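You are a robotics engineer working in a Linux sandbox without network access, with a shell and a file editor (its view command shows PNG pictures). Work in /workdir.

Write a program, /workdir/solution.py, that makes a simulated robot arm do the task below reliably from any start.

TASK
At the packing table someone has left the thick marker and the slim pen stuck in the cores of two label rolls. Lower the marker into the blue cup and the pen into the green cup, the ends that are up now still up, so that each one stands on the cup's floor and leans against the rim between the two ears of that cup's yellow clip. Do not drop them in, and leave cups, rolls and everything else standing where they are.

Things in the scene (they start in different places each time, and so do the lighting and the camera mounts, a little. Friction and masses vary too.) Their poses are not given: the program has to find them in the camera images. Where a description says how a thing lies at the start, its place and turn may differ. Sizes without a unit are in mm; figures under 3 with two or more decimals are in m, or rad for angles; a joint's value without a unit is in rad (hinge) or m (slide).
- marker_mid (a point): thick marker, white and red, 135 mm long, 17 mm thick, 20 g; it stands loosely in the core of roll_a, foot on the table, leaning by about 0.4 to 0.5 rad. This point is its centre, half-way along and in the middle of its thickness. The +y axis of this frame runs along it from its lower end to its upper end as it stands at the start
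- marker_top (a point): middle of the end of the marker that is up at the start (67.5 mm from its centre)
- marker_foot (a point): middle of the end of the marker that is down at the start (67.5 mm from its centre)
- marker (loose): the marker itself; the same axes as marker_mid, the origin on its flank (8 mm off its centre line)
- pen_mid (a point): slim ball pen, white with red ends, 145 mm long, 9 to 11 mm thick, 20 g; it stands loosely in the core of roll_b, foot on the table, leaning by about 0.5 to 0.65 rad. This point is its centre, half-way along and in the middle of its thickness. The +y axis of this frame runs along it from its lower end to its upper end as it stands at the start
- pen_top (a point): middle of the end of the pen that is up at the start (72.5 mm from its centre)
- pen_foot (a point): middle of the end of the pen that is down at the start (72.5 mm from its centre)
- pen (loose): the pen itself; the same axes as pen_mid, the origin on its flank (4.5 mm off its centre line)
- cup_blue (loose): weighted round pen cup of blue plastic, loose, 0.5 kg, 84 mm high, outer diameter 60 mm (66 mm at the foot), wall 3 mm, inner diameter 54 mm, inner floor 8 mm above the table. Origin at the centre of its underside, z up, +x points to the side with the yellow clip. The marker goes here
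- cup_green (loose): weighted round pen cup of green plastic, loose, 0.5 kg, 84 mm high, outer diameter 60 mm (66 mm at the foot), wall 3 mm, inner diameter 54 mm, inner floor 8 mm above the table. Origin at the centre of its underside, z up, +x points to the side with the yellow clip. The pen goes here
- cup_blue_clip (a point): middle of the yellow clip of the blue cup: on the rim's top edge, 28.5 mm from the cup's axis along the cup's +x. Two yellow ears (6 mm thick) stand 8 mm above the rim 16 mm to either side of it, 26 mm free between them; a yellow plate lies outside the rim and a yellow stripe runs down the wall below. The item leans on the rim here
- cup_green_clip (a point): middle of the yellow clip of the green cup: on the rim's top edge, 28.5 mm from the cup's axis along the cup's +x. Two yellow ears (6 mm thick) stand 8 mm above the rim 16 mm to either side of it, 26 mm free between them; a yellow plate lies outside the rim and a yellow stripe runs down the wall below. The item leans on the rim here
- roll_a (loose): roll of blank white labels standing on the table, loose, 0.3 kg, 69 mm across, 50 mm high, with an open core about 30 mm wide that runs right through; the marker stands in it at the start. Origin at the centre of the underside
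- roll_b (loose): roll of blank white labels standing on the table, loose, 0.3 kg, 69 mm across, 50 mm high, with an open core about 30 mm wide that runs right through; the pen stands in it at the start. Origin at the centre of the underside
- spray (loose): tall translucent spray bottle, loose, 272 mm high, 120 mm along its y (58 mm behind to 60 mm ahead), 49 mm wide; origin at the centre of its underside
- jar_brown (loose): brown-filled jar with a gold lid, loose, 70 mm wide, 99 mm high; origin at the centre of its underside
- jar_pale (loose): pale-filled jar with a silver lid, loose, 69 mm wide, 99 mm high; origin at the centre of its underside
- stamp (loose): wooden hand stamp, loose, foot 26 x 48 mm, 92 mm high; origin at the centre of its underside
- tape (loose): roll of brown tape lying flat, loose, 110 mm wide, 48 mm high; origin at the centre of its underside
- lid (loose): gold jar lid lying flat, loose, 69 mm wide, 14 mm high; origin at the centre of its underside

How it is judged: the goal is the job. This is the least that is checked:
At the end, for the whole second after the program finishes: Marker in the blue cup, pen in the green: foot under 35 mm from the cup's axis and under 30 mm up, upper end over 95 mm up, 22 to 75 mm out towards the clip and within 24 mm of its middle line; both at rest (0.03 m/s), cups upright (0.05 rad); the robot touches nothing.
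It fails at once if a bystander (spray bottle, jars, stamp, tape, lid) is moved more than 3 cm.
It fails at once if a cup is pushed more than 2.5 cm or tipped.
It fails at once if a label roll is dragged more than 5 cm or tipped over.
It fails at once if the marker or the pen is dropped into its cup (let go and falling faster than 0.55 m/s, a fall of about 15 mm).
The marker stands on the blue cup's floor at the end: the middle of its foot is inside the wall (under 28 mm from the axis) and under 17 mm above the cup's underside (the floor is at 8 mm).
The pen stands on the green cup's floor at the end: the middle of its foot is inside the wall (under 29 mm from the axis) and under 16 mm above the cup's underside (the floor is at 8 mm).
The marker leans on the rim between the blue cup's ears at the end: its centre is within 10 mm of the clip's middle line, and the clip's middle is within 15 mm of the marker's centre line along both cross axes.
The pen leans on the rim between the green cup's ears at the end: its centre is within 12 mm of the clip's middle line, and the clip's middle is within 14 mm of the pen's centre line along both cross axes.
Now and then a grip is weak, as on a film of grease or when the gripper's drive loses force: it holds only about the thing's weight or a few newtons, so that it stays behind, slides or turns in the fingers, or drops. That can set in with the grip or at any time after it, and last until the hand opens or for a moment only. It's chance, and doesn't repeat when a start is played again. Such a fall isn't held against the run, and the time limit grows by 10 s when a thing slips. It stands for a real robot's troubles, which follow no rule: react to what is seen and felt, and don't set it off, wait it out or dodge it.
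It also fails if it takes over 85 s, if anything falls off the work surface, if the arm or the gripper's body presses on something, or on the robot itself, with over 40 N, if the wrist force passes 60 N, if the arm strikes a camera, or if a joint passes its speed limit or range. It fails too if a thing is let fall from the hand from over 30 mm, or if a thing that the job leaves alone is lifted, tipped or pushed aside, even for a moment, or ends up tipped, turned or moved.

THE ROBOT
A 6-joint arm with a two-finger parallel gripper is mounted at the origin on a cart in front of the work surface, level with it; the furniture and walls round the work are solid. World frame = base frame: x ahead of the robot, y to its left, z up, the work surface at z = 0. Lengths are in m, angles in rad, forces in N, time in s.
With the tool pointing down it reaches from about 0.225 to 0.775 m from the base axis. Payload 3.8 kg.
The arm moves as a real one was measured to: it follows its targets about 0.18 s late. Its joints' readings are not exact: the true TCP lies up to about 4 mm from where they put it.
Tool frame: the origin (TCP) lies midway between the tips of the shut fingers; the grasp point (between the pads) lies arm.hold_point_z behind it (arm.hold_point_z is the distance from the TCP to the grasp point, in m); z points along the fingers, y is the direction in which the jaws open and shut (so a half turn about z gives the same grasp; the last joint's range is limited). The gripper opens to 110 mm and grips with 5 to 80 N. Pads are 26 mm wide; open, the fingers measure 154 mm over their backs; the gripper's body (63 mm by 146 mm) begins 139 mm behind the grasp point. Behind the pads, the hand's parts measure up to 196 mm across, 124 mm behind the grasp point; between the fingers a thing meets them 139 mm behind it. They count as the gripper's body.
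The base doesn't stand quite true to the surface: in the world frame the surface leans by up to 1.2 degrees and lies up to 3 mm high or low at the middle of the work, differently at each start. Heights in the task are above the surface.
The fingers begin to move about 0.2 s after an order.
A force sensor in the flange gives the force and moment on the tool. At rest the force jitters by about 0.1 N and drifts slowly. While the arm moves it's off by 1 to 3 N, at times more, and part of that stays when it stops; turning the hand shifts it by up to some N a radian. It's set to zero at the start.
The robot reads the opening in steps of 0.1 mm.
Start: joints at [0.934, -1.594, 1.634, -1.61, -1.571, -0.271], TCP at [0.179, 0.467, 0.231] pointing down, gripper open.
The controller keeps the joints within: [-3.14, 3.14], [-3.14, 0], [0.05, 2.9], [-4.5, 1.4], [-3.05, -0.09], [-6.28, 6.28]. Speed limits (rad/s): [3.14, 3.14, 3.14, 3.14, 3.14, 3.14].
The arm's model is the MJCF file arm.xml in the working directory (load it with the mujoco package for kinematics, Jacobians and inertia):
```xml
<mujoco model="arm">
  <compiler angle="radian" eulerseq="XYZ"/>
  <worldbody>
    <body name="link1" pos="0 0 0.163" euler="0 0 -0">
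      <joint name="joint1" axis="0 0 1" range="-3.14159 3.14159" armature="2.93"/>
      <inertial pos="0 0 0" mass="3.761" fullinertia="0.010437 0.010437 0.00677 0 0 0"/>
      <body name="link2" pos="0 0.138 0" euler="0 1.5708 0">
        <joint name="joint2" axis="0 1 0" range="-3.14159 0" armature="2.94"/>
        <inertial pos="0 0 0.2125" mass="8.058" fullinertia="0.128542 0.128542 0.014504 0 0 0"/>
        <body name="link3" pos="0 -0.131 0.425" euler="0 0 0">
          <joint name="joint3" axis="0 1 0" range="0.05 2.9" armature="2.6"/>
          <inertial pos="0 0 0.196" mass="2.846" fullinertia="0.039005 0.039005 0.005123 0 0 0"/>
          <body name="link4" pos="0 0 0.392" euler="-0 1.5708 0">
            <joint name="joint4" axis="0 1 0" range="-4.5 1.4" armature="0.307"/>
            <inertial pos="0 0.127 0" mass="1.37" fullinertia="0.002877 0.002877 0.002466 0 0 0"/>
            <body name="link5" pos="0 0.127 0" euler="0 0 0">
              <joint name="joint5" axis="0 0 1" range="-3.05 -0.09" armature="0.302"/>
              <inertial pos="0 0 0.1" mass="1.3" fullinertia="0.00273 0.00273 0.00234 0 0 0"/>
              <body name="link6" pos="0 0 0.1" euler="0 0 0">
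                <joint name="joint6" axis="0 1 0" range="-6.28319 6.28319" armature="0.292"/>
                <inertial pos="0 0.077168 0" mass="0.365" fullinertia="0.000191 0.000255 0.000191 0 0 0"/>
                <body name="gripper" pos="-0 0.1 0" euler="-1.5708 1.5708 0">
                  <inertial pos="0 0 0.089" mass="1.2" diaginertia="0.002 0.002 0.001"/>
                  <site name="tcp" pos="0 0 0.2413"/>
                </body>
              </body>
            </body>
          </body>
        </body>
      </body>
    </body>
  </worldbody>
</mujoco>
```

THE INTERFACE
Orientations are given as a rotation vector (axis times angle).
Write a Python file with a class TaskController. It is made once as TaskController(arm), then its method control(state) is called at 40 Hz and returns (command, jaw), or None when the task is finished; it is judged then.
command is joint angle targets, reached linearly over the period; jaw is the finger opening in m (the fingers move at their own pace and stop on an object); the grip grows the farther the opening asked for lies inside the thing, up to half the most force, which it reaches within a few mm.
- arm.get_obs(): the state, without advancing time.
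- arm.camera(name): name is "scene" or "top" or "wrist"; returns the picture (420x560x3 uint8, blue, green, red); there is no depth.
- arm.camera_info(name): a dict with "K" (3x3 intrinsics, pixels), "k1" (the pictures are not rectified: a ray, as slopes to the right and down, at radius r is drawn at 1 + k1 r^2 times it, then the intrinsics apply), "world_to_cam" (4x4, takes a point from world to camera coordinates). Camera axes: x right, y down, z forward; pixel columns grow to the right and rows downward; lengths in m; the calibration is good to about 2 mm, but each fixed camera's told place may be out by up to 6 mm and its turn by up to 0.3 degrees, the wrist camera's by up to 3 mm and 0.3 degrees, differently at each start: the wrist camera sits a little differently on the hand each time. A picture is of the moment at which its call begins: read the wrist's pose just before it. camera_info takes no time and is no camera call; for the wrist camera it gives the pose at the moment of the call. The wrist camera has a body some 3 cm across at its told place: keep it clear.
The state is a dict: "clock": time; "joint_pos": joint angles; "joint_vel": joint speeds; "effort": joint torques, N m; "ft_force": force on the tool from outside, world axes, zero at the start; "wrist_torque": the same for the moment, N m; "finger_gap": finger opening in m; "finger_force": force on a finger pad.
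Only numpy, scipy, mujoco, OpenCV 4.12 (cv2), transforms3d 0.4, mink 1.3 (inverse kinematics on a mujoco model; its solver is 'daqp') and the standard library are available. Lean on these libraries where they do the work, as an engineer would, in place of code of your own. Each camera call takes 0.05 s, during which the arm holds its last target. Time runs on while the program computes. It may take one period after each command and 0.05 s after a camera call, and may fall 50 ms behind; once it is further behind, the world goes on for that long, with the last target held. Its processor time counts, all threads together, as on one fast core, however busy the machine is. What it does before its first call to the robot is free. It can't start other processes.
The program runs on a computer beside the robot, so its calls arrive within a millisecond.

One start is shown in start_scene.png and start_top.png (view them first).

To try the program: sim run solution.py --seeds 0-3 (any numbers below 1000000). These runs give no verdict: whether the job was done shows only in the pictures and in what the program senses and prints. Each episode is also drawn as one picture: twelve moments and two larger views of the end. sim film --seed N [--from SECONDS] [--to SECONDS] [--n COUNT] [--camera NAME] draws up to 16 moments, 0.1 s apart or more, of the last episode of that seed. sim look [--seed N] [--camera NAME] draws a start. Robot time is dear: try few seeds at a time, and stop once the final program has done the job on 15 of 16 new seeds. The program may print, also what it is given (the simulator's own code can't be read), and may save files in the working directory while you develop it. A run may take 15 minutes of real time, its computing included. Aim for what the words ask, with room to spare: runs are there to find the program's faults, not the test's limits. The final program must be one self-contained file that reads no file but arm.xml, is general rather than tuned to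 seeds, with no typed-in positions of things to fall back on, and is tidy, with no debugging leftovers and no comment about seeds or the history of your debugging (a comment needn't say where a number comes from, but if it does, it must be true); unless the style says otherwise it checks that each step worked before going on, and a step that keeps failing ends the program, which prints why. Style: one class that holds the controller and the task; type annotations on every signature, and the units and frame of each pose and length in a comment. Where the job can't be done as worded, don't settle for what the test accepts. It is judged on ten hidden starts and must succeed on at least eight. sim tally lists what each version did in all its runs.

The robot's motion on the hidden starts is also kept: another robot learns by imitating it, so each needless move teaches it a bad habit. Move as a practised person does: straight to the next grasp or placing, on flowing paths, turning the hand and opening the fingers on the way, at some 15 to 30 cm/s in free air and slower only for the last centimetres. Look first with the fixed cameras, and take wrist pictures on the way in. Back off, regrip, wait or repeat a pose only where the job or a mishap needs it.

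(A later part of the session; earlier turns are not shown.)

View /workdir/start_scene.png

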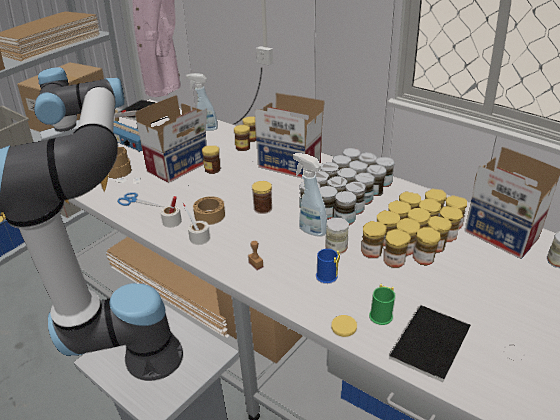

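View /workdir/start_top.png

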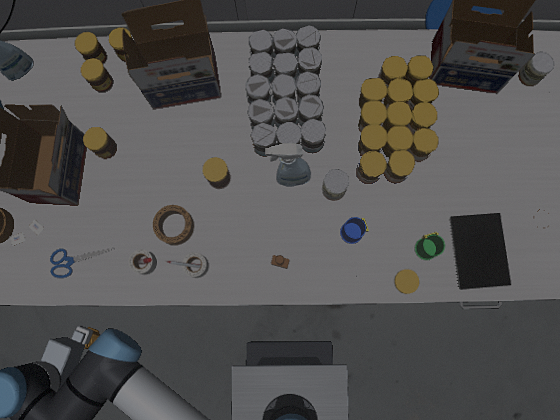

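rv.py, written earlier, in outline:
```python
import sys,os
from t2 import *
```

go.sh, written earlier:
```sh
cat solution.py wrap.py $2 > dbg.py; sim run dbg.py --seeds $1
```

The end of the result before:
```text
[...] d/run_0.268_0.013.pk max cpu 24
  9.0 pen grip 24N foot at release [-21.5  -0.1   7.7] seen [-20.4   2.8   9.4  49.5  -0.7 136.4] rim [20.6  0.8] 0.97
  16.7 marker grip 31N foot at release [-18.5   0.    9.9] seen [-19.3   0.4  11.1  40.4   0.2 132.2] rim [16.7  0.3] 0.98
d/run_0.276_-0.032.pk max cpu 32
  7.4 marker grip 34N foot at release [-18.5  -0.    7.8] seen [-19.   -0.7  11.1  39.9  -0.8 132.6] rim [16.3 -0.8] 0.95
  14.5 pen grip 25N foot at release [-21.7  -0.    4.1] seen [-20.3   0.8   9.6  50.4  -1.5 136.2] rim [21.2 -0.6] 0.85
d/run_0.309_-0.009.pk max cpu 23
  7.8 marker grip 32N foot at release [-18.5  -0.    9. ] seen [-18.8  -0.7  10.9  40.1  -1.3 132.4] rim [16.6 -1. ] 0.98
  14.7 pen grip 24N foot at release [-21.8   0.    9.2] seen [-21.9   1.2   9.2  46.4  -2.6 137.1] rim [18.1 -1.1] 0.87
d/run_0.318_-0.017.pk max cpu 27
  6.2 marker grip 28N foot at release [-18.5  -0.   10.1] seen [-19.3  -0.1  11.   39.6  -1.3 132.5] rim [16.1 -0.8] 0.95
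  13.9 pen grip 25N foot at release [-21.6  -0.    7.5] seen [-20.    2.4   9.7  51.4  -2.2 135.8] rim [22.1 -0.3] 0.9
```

```bash
cd /workdir; cat > pl.py <<'E'
from rv import *
import glob
rows=[]
for f in sorted(glob.glob('d/run*'))[:4]:
  log,pics,V,c=load(f);T=np.array([l[0]['clock'] for l in log]);P=[]
  for l in log: c.state=l[0];P.append(c.hand_pose())
  P=np.array(P);v=np.linalg.norm(np.gradient(P[:,:3],T,axis=0),axis=1);G=np.array([l[0]['finger_gap'] for l in log]);q6=np.array([l[0]['joint_pos'][5] for l in log])
  im=np.full((360,1900,3),255,'u1')
  for y in(0,.1,.2,.3): cv2.line(im,(0,int(340-y*1000)),(1100,int(340-y*1000)),(200,)*3)
  for t in range(22): cv2.line(im,(t*50,335),(t*50,345),(0,)*3)
  for a,col in((v,(0,0,255)),(P[:,2],(255,0,0)),(G,(0,150,0)),(q6*.02+.15,(150,150,150))): cv2.polylines(im,[np.c_[T*50,340-a*1000].astype('i4')],False,col,1,cv2.LINE_AA)
  cv2.polylines(im,[np.c_[1300-P[:,1]*400,340-P[:,0]*400].astype('i4')],False,(0,0,0),1,cv2.LINE_AA);cv2.circle(im,(int(1300-pics[0]['spray'][1]*400),int(340-pics[0]['spray'][0]*400)),15,(255,0,255))
  cv2.polylines(im,[np.c_[1700-P[:,1]*400,340-P[:,2]*800].astype('i4')],False,(0,0,0),1,cv2.LINE_AA);rows.append(im)
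cv2.imwrite('pics/A.png',np.vstack(rows))
E
python pl.py
```

View /workdir/pics/A.png

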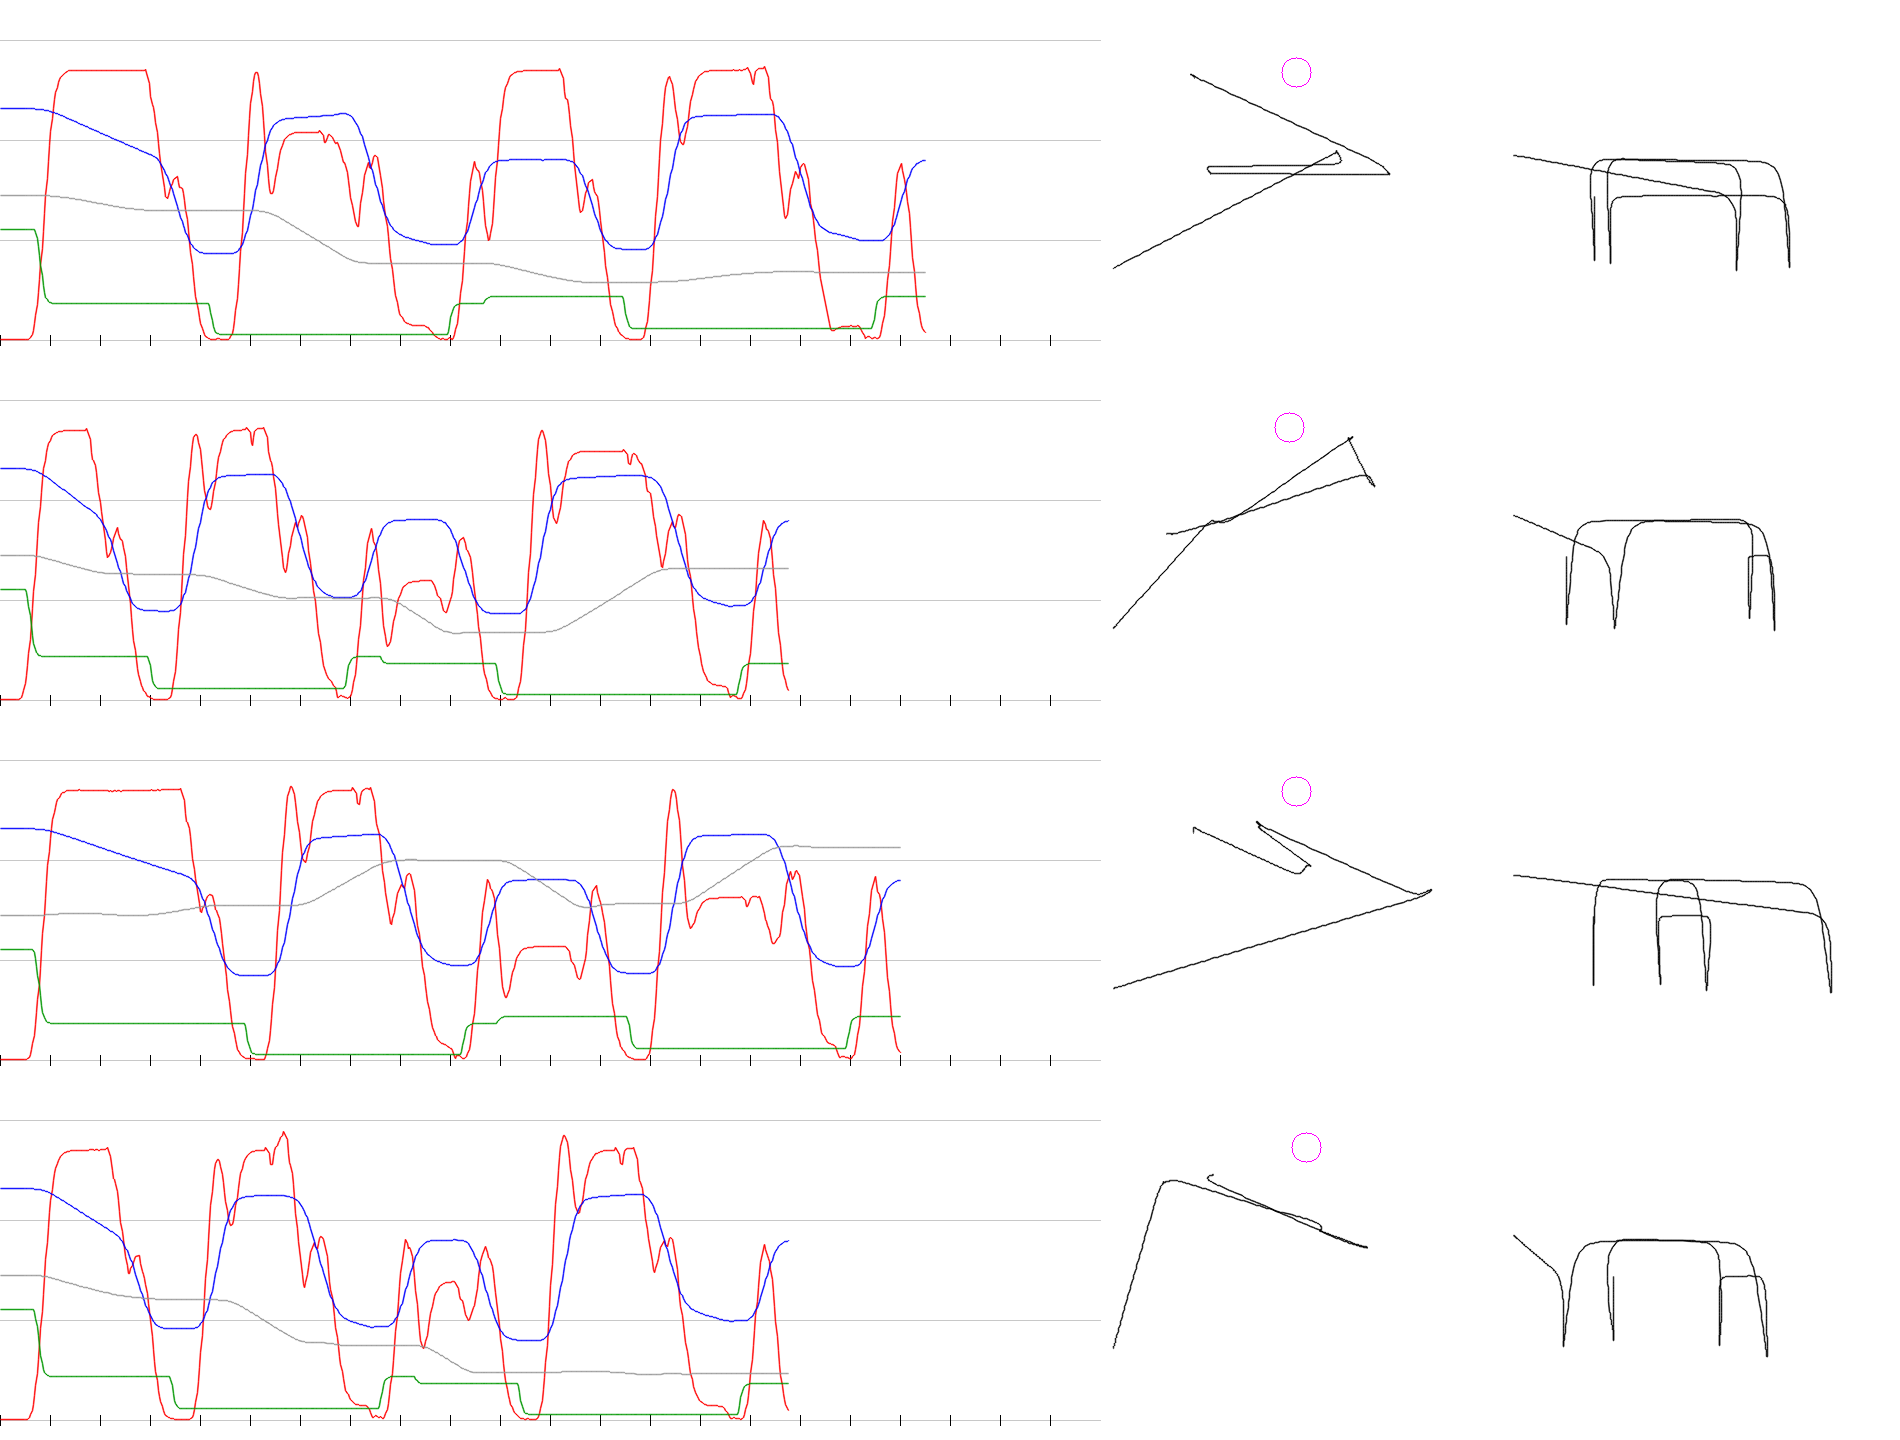

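```bash
cd /workdir && wc -l solution.py && sed -n 1,520p solution.py
```

```bash
cd /workdir && sed -n 520,900p solution.py
```

```bash
cd /workdir && sed -n 900,1400p solution.py; cat ed.py go.sh drop.py wrap.py
```

```text
1250 solution.py
"""Stand the marker in the blue cup and the pen in the green one, leaning in their clips.

The top camera gives the rough layout. Wrist pictures taken on the move refine it by fitting
the outlines of the known shapes. The hand moves by overlapping smooth strokes, so that
corrections blend into the motion. Each item is picked, carried, stood on the cup's floor by
touch, let go and looked at; after a slip it is found again and picked from where it is.

Units: m, rad, s, N; pictures in px. Points are in the world (base) frame unless a comment says
"tool frame". A "pose" is the TCP's [x, y, z, heading, tilt about x, tilt about y], world frame,
heading being the direction of the tool's x axis. A "line" is an item's [foot, top], the middles
of its two ends. An "obstacle" is an upright cylinder [x, y, radius, height, margin]; the
hand keeps out of the margin where it can.
"""
from collections.abc import Callable, Generator
from itertools import permutations
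from types import SimpleNamespace as Record
from typing import Any

import cv2
import mink
import mujoco
import numpy as np
from scipy.optimize import minimize
from scipy.spatial.transform import Rotation

Array = np.ndarray
Command = tuple[Array, float]
Steps = Generator[Command, None, Any]
Mishap = InterruptedError  # a step went wrong and is worth another attempt

UP = np.array([0.0, 0.0, 1.0])
PERIOD = 0.025  # s

# Shapes, m. Heights are above the thing's underside.
CUP_BORE = 0.027  # inner radius
CUP_RIM, CUP_FOOT = 0.0295, 0.0325  # outer radii as the pictures show them
CUP_HEIGHT, CUP_FLOOR, EAR_TOP = 0.084, 0.008, 0.092
EAR_OUT, EAR_SIDE, PLATE_OUT = 0.0285, 0.016, 0.0335  # cup frame: x, y of the ears, x of the plate
ROLL_RADIUS, ROLL_HEIGHT = 0.0345, 0.050
CORE_RING, CORE_BORE = 0.0224, 0.019  # radii of the cardboard core as the pictures show it
SPRAY_HEIGHT = 0.272
SPRAY_BODY = ((0.021, 0.044, 0.0), (0.023, 0.046, 0.06), (0.014, 0.018, 0.19))  # half x, half y, z
TIP_HALF_WIDTH = 0.0122  # along the tool's x
REACH = (0.225, 0.775)  # of the TCP from the base axis
WRIST_LENGTH, WRIST_REACH = 0.341, (0.27, 0.70)  # its centre: behind the TCP, from the base axis
BODY_ROW = 310  # px: the gripper's body fills the wrist picture from about here down

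# Motion, in m, rad and s.
SPEED, TURN_SPEED, TILT_SPEED, CREEP = 0.27, 1.6, 0.7, 0.014
RAMP = 0.5  # to speed up or slow down
BLEND = 0.45  # by which one leg of a path overlaps the next
LAG = 0.2  # of the arm behind its targets
FREE_HEIGHT = 0.18  # of the empty hand's TCP between one thing and the next
LOOKOUT_HEIGHT = 0.20  # of the TCP while a lost item is looked for
CARRY_HEIGHT = 0.135  # of a carried item's lower end
HOVER = 0.005  # above the expected touch, where feeling for it starts
DOUBTFUL_HOVER = 0.016  # the same after a slip or a mishap
OVERTRAVEL = 0.006  # beyond the expected touch, where it ends
TABLE_DOUBT = 0.011  # either side of the expected touch when the fingers feel for the table
FOOT_ROOM = 0.003  # left between the foot and the cup's wall
JAW_ROOM = 0.028  # opening beyond the item's thickness
GRIP_DEPTH = 0.012  # of the gripped station behind the fingertips
LYING = 1.1  # lean beyond which an item counts as lying
ROLLS = np.linspace(-1.2, 1.2, 13)  # of the hand about the item, to choose from
BOWS = ((0, 0), (0, 0.03), (0.04, 0), (0.04, 0.03), (0.08, 0.03), (0.13, 0.04),
        (0.19, 0.04), (0, 0.2))  # of a path round or over obstacles: towards the base, up
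TOUCH_FORCE, BUMP_FORCE, FIRM_GRIP = 1.3, 7.0, 4.0  # N
REGRIP_COST = 2.0  # in the planner's measure, the square of the hand's tilt
SMALL_SLIP = 0.009  # swing of a held item's foot that is corrected without stopping
FALLEN_HEIGHTS = ((0, 0), (0.03, 0), (0, 0.03), (0.06, 0), (0, 0.06), (0.05, 0.05),
                  (0.09, 0.09))  # at which a fallen item's top and foot may have come to rest
SURE_FIND, POSSIBLE_FIND = 1.25, 0.8  # likeness of a lost item
ATTEMPTS = 6

HEADINGS = np.radians(np.arange(360.0))

# Items, m and rad. Stations are distances from the foot. "outline" lists (station, radius);
# "red" and "white" are spans of stations; "grip" is the station put between the pads and
# "squeeze" the opening asked for then; "rest" is the lean in the roll and "lean" the one at
# which the item is let go in the cup. "pattern" tells the ends apart: (from, to, width, weight)
# of patches where red speaks for (the pen's button and pocket clip) or against a line.
ITEMS = (
    dict(name="marker", cup="blue", length=0.135, radius=0.0077, rest=0.45, lean=0.43,
         outline=((0, 0.0060), (0.02, 0.0077), (0.091, 0.0079), (0.135, 0.0059)),
         white=(0.020, 0.087), red=(0.091, 0.135), grip=0.113, squeeze=0.0105, red_foot=False,
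         pattern=((0.003, 0.016, 0, -0.6), (0.083, 0.087, 0, -0.4))),
    dict(name="pen", cup="green", length=0.145, radius=0.0042, rest=0.57, lean=0.49,
         outline=((0, 0.0025), (0.008, 0.0035), (0.123, 0.0038), (0.129, 0.0035), (0.139, 0.0013)),
         white=(0.042, 0.122), red=(0.129, 0.139), grip=0.117, squeeze=0.005, red_foot=True,
         pattern=((0.002, 0.006, 0, 0.2), (0.016, 0.038, 0.006, 0.2), (0.102, 0.122, 0.006, -0.8))),
)


def unit(v: Array) -> Array:
    return v / (np.linalg.norm(v, axis=-1, keepdims=True) + 1e-12)


def bearing(angle: Array | float) -> Array:
    """Horizontal unit vectors at the given angles from the world's x axis."""
    return np.stack([np.cos(angle), np.sin(angle), np.zeros_like(angle)], -1)


def wrap(angle: Array | float) -> Array:
    return (angle + np.pi) % (2 * np.pi) - np.pi


def hue(pixels: Array, name: str) -> Array:
    """How well BGR pixels match a named colour, 0 to 1, whatever their brightness."""
    b, g, r = pixels[..., 0], pixels[..., 1], pixels[..., 2]
    match name:
        case "blue":
            excess = (b - np.maximum(g, r)) / 0.28
        case "green":
            excess = (g - np.maximum(b, r)) / 0.22
        case "red":
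            excess = (r - g - 1.5 * np.maximum(g - b, 0)) / 0.35
        case "brown":
            excess = np.minimum(r - g, g - b) / 0.11
        case "yellow":
            excess = (np.minimum(1.5 * g - 0.5 * r, 3 * r - 2 * g) - b) / 0.35
        case _:
            raise KeyError(name)
    return np.clip(excess / (np.maximum(np.maximum(b, g), r) + 10), 0, 1)


def project(view: Record, points: Array) -> Array:
    """Pixels at which points, given in the view's frame, are drawn."""
    local = (points - view.eye) @ view.axes
    slope = local[..., :2] / np.maximum(local[..., 2:], 0.01)
    square = np.minimum((slope * slope).sum(-1, keepdims=True), 1.5)
    return slope * (1 + view.k1 * square) * view.K[[0, 1], [0, 1]] + view.K[:2, 2]


def back_project(view: Record, pixels: Array, height: float) -> Array:
    """Points at the given height that are drawn at the pixels."""
    slope = cv2.undistortPoints(pixels.reshape(-1, 1, 2).astype(float), view.K,
                                np.array([view.k1, 0, 0, 0])).reshape(-1, 2)
    rays = np.c_[slope, np.ones(len(slope))] @ view.axes.T
    return view.eye + rays * (height - view.eye[2]) / rays[:, 2:]


def sample(image: Array, pixels: Array) -> Array:
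    """Interpolated values of an image at an array of pixels; zero outside it."""
    table = pixels.reshape(len(pixels), -1, 2).astype(np.float32)
    values = cv2.remap(image, table, None, cv2.INTER_LINEAR)
    return values.reshape(pixels.shape[:-1] + image.shape[2:])


def shade(view: Record, points: Array, colour: str) -> Array:
    """How well the picture matches a colour where the points are drawn."""
    pixels = project(view, points)
    return hue(sample(view.image, pixels), colour) * sample(view.clear, pixels)


def find_edges(view: Record, pixels: Array, normals: Array, colour: str, half_width: Array,
               reach: float) -> tuple[Array, Array]:
    """Search along normals for the end of a colour or, for "white", a bar of known width.

    Returns each find's shift along its normal (px) and whether it is to be trusted.
    """
    shifts = np.arange(-reach - 0.5, reach + 0.75, 0.5)

    def along(offset: Array | float) -> Array:
        return pixels[:, None] + (shifts + offset)[..., None] * normals[:, None]

    def contrast(offset: Array | float) -> Array:
        step = sample(view.image, along(offset + 0.6)) - sample(view.image, along(offset - 0.6))
        return np.sqrt((step * step).sum(-1))

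    if colour == "white":
        margin = half_width[:, None]
        score = (np.sqrt(contrast(-margin)) + np.sqrt(contrast(margin))) ** 2 / 4
    else:
        margin = 0.0
        inner, outer = (sample(view.image, along(side)) for side in (-1.2, 1.8))
        change = hue(inner, colour) - hue(outer, colour) - hue(outer, "yellow")
        score = contrast(0.0) * np.clip(2.5 * (change - 0.15), 0, 1)
    clear = np.minimum(sample(view.clear, along(-margin)), sample(view.clear, along(margin)))
    best = 1 + np.argmax((score * (1 - 0.4 * (shifts / reach) ** 2))[:, 1:-1], 1)
    rows = np.arange(len(pixels))
    left, peak, right = (score[rows, best + i] for i in (-1, 0, 1))
    refined = np.clip(0.25 * (right - left) / np.maximum(2 * peak - left - right, 1e-3), -0.5, 0.5)
    return shifts[best] + refined, (peak > 14) & (clear[rows, best] > 0.99)


def fit_outline(view: Record, track: Record, outline: Callable[[Array], list[tuple]],
                reaches: tuple[float, ...], length: float = 0.0) -> Record:
    """Kalman update of a track (control points x, covariance P) from a shape's outline.

    outline(x) gives groups of (weights on the control points, offsets, outward vectors,
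    colour). A length, if given, is the distance between the first two control points. The
    result also holds "support": the share of the visible outline that was found in its place.
    """
    x, information = track.x.copy(), np.linalg.inv(track.P)
    for reach in reaches:
        rows, misses, found, visible = [], [], [], 0
        for weights, offsets, outward, colour in outline(x):
            points = weights @ x + offsets
            pixels = project(view, points)
            spread = project(view, points + outward) - pixels
            normals = unit(spread)
            slopes = (project(view, points[:, None] + 1e-3 * np.eye(3)) - pixels[:, None]) / 1e-3
            gain = np.einsum("nij,nj->ni", slopes, normals)
            shift, good = find_edges(view, pixels, normals, colour,
                                     np.linalg.norm(spread, axis=1), reach)
            rows.append((weights[:, :, None] * gain[:, None]).reshape(len(points), -1))
            misses.append(shift)
            found.append(good)
            visible += (sample(view.clear, pixels) > 0.99).sum()
        good = np.concatenate(found)
        J, miss = np.vstack(rows)[good], np.concatenate(misses)[good]
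        base, pull = information.copy(), information @ (track.x - x).ravel()
        if length:
            axis = unit(x[1] - x[0])
            row = np.r_[-axis, axis, np.zeros(x.size - 6)] / 0.0003
            base += np.outer(row, row)
            pull += row * (length - np.linalg.norm(x[1] - x[0])) / 0.0003
        step = np.zeros(x.size)
        for scale in (reach, reach / 2, max(reach / 4, 0.7), max(reach / 6, 0.7)):
            weight = 1 / (1 + ((miss - J @ step) / scale) ** 2) ** 2
            total = base + J.T @ (J * weight[:, None])
            step = np.linalg.solve(total, pull + J.T @ (weight * miss))
        x = x + step.reshape(-1, 3)
    support = (np.abs(miss - J @ step) < 1.0).sum() / max(visible, 12)
    return Record(x=x, P=np.linalg.inv(total), support=support)


def ring_outline(view: Record, centre: Array, rings: tuple[tuple[float, float], ...]
                 ) -> tuple[Array, Array]:
    """Offsets from the centre, and outward vectors, of the silhouette of stacked level rings.

    Each ring is (radius, height).
    """
    around = bearing(np.linspace(0, 2 * np.pi, 48, endpoint=False))
    offsets = np.array([radius * around + height * UP for radius, height in rings])
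    pixels = project(view, centre + offsets)
    tangent = np.roll(pixels[0], 1, 0) - np.roll(pixels[0], -1, 0)
    normal = tangent[:, ::-1] * [1, -1]
    normal *= np.sign((normal * (pixels[0] - pixels[0].mean(0))).sum(1))[:, None]
    outermost = (pixels * normal).sum(-1).argmax(0)
    return offsets[outermost, np.arange(len(around))], 0.001 * around


def item_outline(view: Record, item: Record, x: Array) -> list[tuple]:
    """Outline groups of an item whose control points are its line and, if a third, its roll."""
    axis = unit(x[1] - x[0])
    side = unit(np.cross(axis, view.eye - x[1]))
    facing = np.cross(side, axis)

    def weights(stations: Array) -> Array:
        share = stations / item.length
        return np.c_[1 - share, share, np.zeros((len(share), len(x) - 2))]

    def radius(stations: Array) -> Array:
        return np.interp(stations, *np.transpose(item.outline))[:, None]

    def end(station: float, way: float, rim: float, colour: str) -> tuple:
        """The arc that closes a part at a station: way is its outward sense along the axis."""
        turn = np.linspace(-0.6, 0.6, 5)[:, None]
        stations = np.full(5, station)
        offsets = radius(stations) * (rim * np.cos(turn) * facing + np.sin(turn) * side)
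        return weights(stations), offsets, np.tile(0.001 * way * axis, (5, 1)), colour

    white = np.linspace(*item.white, 22)
    red = np.repeat(np.linspace(item.red[0] + 0.002, item.red[1] - 0.003, 6), 2)
    flank = np.resize([1.0, -1.0], len(red))[:, None] * side
    far_rim = -np.sign((view.eye - x[1]) @ axis)
    groups = [(weights(white), 0 * radius(white) * side, radius(white) * side, "white"),
              (weights(red), radius(red) * flank, 0.001 * flank, "red"),
              end(item.red[0], -1, 1, "red")]
    if item.red[1] == item.length:
        groups.append(end(item.length, 1, far_rim, "red"))
    if item.red_foot and item.holder is None:
        groups.append(end(0.0, -1, -far_rim, "red"))
    if len(x) == 3:
        offsets, outward = ring_outline(view, x[2], ((CORE_RING, ROLL_HEIGHT),))
        groups.append((np.tile([0.0, 0, 1], (len(offsets), 1)), offsets, outward, "brown"))
    return groups


def shaft_evidence(view: Record, middles: Array, spreads: Array) -> Array:
    """How much the picture looks like a shaft, 0 to 1, given its middles and half widths (px).

    A shaft has an edge on either flank and is grey, or red where it carries a label.
    """
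    step = 1.2 * unit(spreads)
    flanks = [np.abs(sample(view.image, middles + way * spreads + step)
                     - sample(view.image, middles + way * spreads - step)).max(-1)
              for way in (1, -1)]
    body = sample(view.image, middles)
    plain = (np.ptp(body, axis=-1) < 0.22 * body.max(-1)) | (hue(body, "red") > 0.5)
    return plain * np.sqrt(np.prod(np.clip((np.array(flanks) - 4) / 24, 0, 1), 0))


def cross_sections(view: Record, item: Record, lines: Array, stations: Array
                   ) -> tuple[Array, Array]:
    """Middles and half widths (px) of the item at the stations, for each of many lines."""
    axis = unit(lines[:, 1:] - lines[:, :1])
    side = unit(np.cross(axis, view.eye - lines[:, :1]))
    points = lines[:, :1] + stations[:, None] * axis
    radius = np.interp(stations, *np.transpose(item.outline))[:, None]
    middles = project(view, points)
    return middles, project(view, points + radius * side) - middles


def likeness(view: Record, item: Record, lines: Array) -> Array:
    """How much the picture looks like the free item along each of many lines, 0 to 2."""
    low, high = item.red
    red, _ = cross_sections(view, item, lines, np.linspace(low + 0.002, high - 0.003, 5))
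    ends, spreads = cross_sections(view, item, lines, np.array(item.red))
    width = np.linalg.norm(spreads[:, :1], axis=-1, keepdims=True)
    beyond = ends + unit(ends - ends[:, ::-1]) * (width + 2.5)
    middles, spreads = cross_sections(view, item, lines, np.linspace(*item.white, 12))
    return ((hue(sample(view.image, red), "red") * sample(view.clear, red)).mean(1)
            - hue(sample(view.image, beyond), "red").mean(1)
            + (shaft_evidence(view, middles, spreads) * sample(view.clear, middles)).mean(1))


def fallen_likeness(view: Record, item: Record, lines: Array) -> Array:
    """Likeness of an item that lies in the open, where its full length and pattern show."""
    score = likeness(view, item, lines)
    for low, high, width, weight in item.pattern:
        middles, spreads = cross_sections(view, item, lines, np.linspace(low, high, 4))
        asides = np.unique(np.linspace(-1, 1, 9) * width / item.radius)
        patch = middles[:, :, None] + asides[:, None] * spreads[:, :, None]
        score += weight * np.minimum(1.5 * hue(sample(view.image, patch), "red"), 1).max(2).mean(1)
    ends = np.array([0.010, 0.020, -0.006, -0.012, item.length + 0.006, item.length + 0.012])
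    shaft = shaft_evidence(view, *cross_sections(view, item, lines, ends))
    return score + shaft @ [0.1, 0.1, -0.2, -0.2, -0.2, -0.2] - 0.2


def is_bare(view: Record, points: Array) -> Array:
    """Whether the picture shows plain table where the points are drawn."""
    pixels = sample(view.image, project(view, points))
    return (pixels.min(-1) > 150) & (np.ptp(pixels, axis=-1) < 20)


def held_likeness(view: Record, item: Record, lines: Array) -> Array:
    """How well each line (tool frame) explains where the held item's shaft and its red part end.

    The camera sees the plane between the pads nearly edge on, so one strip along the first line
    serves for all. A line gains a point per px of shaft up to its foot and loses one per px of gap.
    """
    axis = unit(lines[:, 1:] - lines[:, :1])
    facing = np.cross(unit(np.cross(axis, view.eye - lines[:, :1])), axis)
    stations = np.array([[0], [item.grip], [item.red[0] + 0.003], [item.red[0] - 0.003]])
    radii = np.array([[0.7 * item.outline[0][1]], [0], [item.radius], [item.radius]])
    marks = project(view, lines[:, :1] + stations * axis + radii * facing)
    _, spreads = cross_sections(view, item, lines[:1], np.array([item.grip, 0.02]))
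    along = unit(marks[0, 0] - marks[0, 1])
    reaches = (marks[:, 0] - marks[0, 1]) @ along
    steps = np.arange(max(reaches.max(), 0) + 8)
    strip = marks[0, 1] + steps[:, None] * along
    widths = np.interp(steps, (0, max(reaches[0], 1)), np.linalg.norm(spreads[0], axis=1))
    across = along[::-1] * [1, -1]
    shaft = np.max([shaft_evidence(view, strip + aside * across, widths[:, None] * across)
                    for aside in (-3, -1.5, 0, 1.5, 3)], 0)
    points = np.cumsum(np.clip(6 * (shaft - 0.35), -1, 1) * sample(view.clear, strip))
    red = hue(sample(view.image, marks[:, 2:]), "red")
    return np.interp(reaches, steps, points) + 4 * (red[:, 0] - red[:, 1])


def clip_scores(view: Record, centre: Array, headings: Array) -> Array:
    """How well a cup's clip fits the picture at each heading."""
    ear, plate = EAR_TOP - 0.003, CUP_HEIGHT
    spots = np.array([  # cup frame x, y, z, then the weight of yellow there
        *[(EAR_OUT + dx, EAR_SIDE + dy, ear, 1) for dx, dy in ((0, 0), (0, 0.002), (0, -0.002))],
        *[(PLATE_OUT, y, plate, 0.5) for y in (0.004, 0.011, 0.017)],
        (EAR_OUT - 0.001, EAR_SIDE + 0.0055, ear, -1),
        (EAR_OUT - 0.002, EAR_SIDE - 0.0055, ear, -0.5),
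        (PLATE_OUT, EAR_SIDE + 0.006, plate, -1),
        (PLATE_OUT + 0.010, 0.010, plate, -2)])
    spots = np.vstack([spots, spots * [1, -1, 1, 1]])
    out, side = bearing(headings)[:, None], bearing(headings + np.pi / 2)[:, None]
    points = centre + spots[:, :1] * out + spots[:, 1:2] * side + spots[:, 2:3] * UP
    halves = (shade(view, points, "yellow") * spots[:, 3]).reshape(len(headings), 2, -1).sum(2)
    return halves.sum(1) / 2 + halves.min(1)


def spots_of(view: Record, colour: str, height: float, inner: tuple[float, float],
             outer: tuple[float, float], count: int) -> list[tuple[float, Array]]:
    """Best places within reach for a ring of colour with none around it, as (score, foot point).

    inner and outer are spans of radii at the given height.
    """
    cell = 0.0025
    x, y = np.meshgrid(np.arange(0, REACH[1], cell), np.arange(-REACH[1], REACH[1], cell))
    plan = shade(view, np.dstack([x, y, np.full_like(x, height)]), colour)
    span = np.arange(-21, 22) * cell
    radius = np.hypot(span, span[:, None])
    inside, outside = ((radius >= low) & (radius <= high) for low, high in (inner, outer))
    score = cv2.filter2D(plan, -1, inside / inside.sum() - 1.5 * outside / outside.sum())
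    score[(np.hypot(x, y) < REACH[0]) | (np.hypot(x, y) > REACH[1])] = -1
    spots = []
    for _ in range(count):
        row, column = np.unravel_index(score.argmax(), score.shape)
        spots.append((float(score[row, column]), np.array([x[row, column], y[row, column], 0])))
        cv2.circle(score, (int(column), int(row)), 20, -1, -1)
    return spots


def leaning_lines(item: Record, base: Array, bore: float, floor: float, headings: Array,
                  lean: float) -> Array:
    """Lines of an item that stands in a round holder with its foot against the wall."""
    out = bearing(headings)
    radius = item.outline[0][1]
    foot = base - (bore - radius * np.cos(lean)) * out + (floor + radius * np.sin(lean)) * UP
    return np.stack([foot, foot + item.length * (np.sin(lean) * out + np.cos(lean) * UP)], -2)


def covariance(common: tuple[float, float, float], *own: tuple[float, float, float]) -> Array:
    """Covariance of control points with a shared error and one each, given as deviations (m)."""
    shared = np.kron(np.ones((len(own), len(own))), np.diag(np.square(common)))
    return shared + np.diag(np.square(own).ravel())


# How unsure a track is when it is started.
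CUP_ERROR = covariance((0.006, 0.006, 0.004), (0, 0, 0))
IN_ROLL_ERROR = covariance((0.006, 0.006, 0.004), (0.003, 0.003, 0.001), (0.005, 0.005, 0.004),
                           (1e-4, 1e-4, 1e-4))
FLAT_ERROR = covariance((0.006, 0.006, 0.004), (0.004, 0.004, 0.002), (0.003, 0.003, 0.002))
PROPPED_ERROR = covariance((0.006, 0.006, 0.004), (0.005, 0.005, 0.012), (0.004, 0.004, 0.012))
STANDING_ERROR = covariance((5e-4, 5e-4, 5e-4), (0.002, 0.002, 0.001), (0.003, 0.003, 0.003))


def fit_spray(view: Record, cups: list[Array]) -> Array:
    """The spray bottle's [x, y, heading], from the silhouette of its dusky or bluish body."""
    smooth = cv2.blur(view.image, (3, 3))
    blue, green, red = cv2.split(smooth)
    dusky = (green < 150) & (green > 0.99 * red) & (blue > 0.93 * green)
    tinted = (green > 1.03 * red) & (blue > 1.04 * red) & (blue > 0.93 * green)
    mask = (dusky | tinted) & (green > 40) & (hue(smooth, "blue") < 0.9) & (view.clear > 0)
    mask = cv2.morphologyEx(mask.astype(np.uint8), cv2.MORPH_CLOSE, np.ones((3, 3)))
    mask = cv2.morphologyEx(mask, cv2.MORPH_OPEN,
                            cv2.getStructuringElement(cv2.MORPH_ELLIPSE, (15, 15)))
    _, labels, stats, middles = cv2.connectedComponentsWithStats(mask)
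    places = back_project(view, middles, 0.08)
    areas = stats[:, cv2.CC_STAT_AREA] * (np.linalg.norm(places - view.eye, axis=1)
                                          / view.K[0, 0]) ** 2
    tints = np.bincount(labels.ravel(), (green / (red + 1)).ravel()) / stats[:, cv2.CC_STAT_AREA]
    misfit = (np.abs(np.log(areas / 0.007)) + 10 * np.maximum(1.04 - tints, 0)
              + 20 * np.maximum(np.hypot(*places.T[:2]) - REACH[1], 0)
              + 10 * (places[:, 0] < np.abs(places[:, 1])))
    for cup in cups:
        misfit += 10 * (np.hypot(*(places - cup).T[:2]) < 0.04)
    best = misfit.argmin()
    if misfit[best] > 1.5:
        raise RuntimeError("the spray bottle is not to be seen")
    blob = (labels == best).astype(np.uint8)
    around = np.linspace(0, 2 * np.pi, 20, endpoint=False)
    body = np.vstack([np.c_[depth * np.cos(around), width * np.sin(around), np.full(20, height)]
                      for depth, width, height in SPRAY_BODY])

    def mismatch(place: Array) -> float:
        points = Rotation.from_rotvec(place[2] * UP).apply(body) + np.r_[place[:2], 0]
        hull = cv2.convexHull(np.round(16 * project(view, points)).astype(np.int32))
        return cv2.countNonZero(cv2.fillConvexPoly(np.zeros_like(blob), hull, 1, shift=4) ^ blob)

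    fits = [minimize(mismatch, start, method="Nelder-Mead", options=dict(
        initial_simplex=start + np.vstack([np.zeros(3), np.diag([0.01, 0.01, 0.3])]), maxfev=50))
        for start in (np.r_[places[best, :2], heading] for heading in (-1.0, 0.0, 1.0))]
    return min(fits, key=lambda fit: fit.fun).x


def hide(view: Record, points: Array, margin: float) -> None:
    """Mark as not clear the part of the picture within a margin of the points' convex hull."""
    corners = margin * np.array([(1, 1), (1, -1), (-1, 1), (-1, -1)]) @ view.axes[:, :2].T
    pixels = project(view, (points[:, None] + corners).reshape(-1, 3))
    cv2.fillConvexPoly(view.clear, cv2.convexHull(np.round(pixels).astype(np.int32)), 0)


def in_tool_frame(view: Record) -> Record:
    """The same wrist picture, for points given in the tool frame."""
    rotation = rotation_of(view.pose)
    return Record(**{**vars(view), "eye": (view.eye - view.pose[:3]) @ rotation,
                     "axes": rotation.T @ view.axes})


def cup_outline(view: Record, colour: str, x: Array) -> list[tuple]:
    """Outline group of a cup whose one control point is the middle of its underside."""
    rings = ((CUP_RIM, CUP_HEIGHT), (CUP_FOOT, 0), (CUP_FOOT, 0.005))
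    offsets, outward = ring_outline(view, x[0], rings)
    return [(np.ones((len(offsets), 1)), offsets, outward, colour)]


def lines_in_roll(item: Record, roll: Array) -> Array:
    return np.vstack([leaning_lines(item, roll, CORE_BORE, 0, HEADINGS[::3], item.rest + change)
                      for change in (-0.06, -0.03, 0, 0.03, 0.06)])


def lines_in_cup(item: Record, cup: Array) -> Array:
    """Lines of the item leaning on the rim any way round, its foot at or short of the wall."""
    return np.vstack([leaning_lines(item, cup, CUP_BORE - room, CUP_FLOOR, HEADINGS[::3],
                                    item.lean + 0.06 - room / (CUP_HEIGHT + 0.01))
                      for room in (0, 0.003, 0.007, 0.014, 0.024)])


def lines_on_table(view: Record, item: Record, top_height: float, foot_height: float) -> Array:
    """Lines with the ends at given heights whose red part covers a red patch within reach."""
    red = (hue(view.image, "red") * view.clear > 0.45) & (view.image[..., 2] > 70)
    _, _, stats, middles = cv2.connectedComponentsWithStats(red.astype(np.uint8))
    station, rise = np.mean(item.red), (top_height - foot_height) / item.length
    places = back_project(view, middles, foot_height + rise * station)
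    areas = stats[:, cv2.CC_STAT_AREA] * (np.linalg.norm(places - view.eye, axis=1)
                                          / view.K[0, 0]) ** 2
    misfit = np.abs(np.log(areas / (1.4 * item.radius * np.ptp(item.red))))
    misfit[np.hypot(*places.T[:2]) > REACH[1]] = np.inf
    axes = np.sqrt(1 - rise ** 2) * bearing(HEADINGS[::2]) + rise * UP
    ends = np.array([-station, item.length - station])[:, None] * axes[:, None]
    return (places[misfit.argsort()[:6], None, None] + ends).reshape(-1, 2, 3)


def lean_of(line: Array) -> float:
    """A line's angle from upright."""
    return float(np.arccos(unit(line[1] - line[0])[2]))


def swing_between(line: Array, other: Array) -> float:
    """How far a line's foot lies off the axis of another line."""
    return float(np.linalg.norm(np.cross(line[0] - other[0], unit(other[1] - other[0]))))
```

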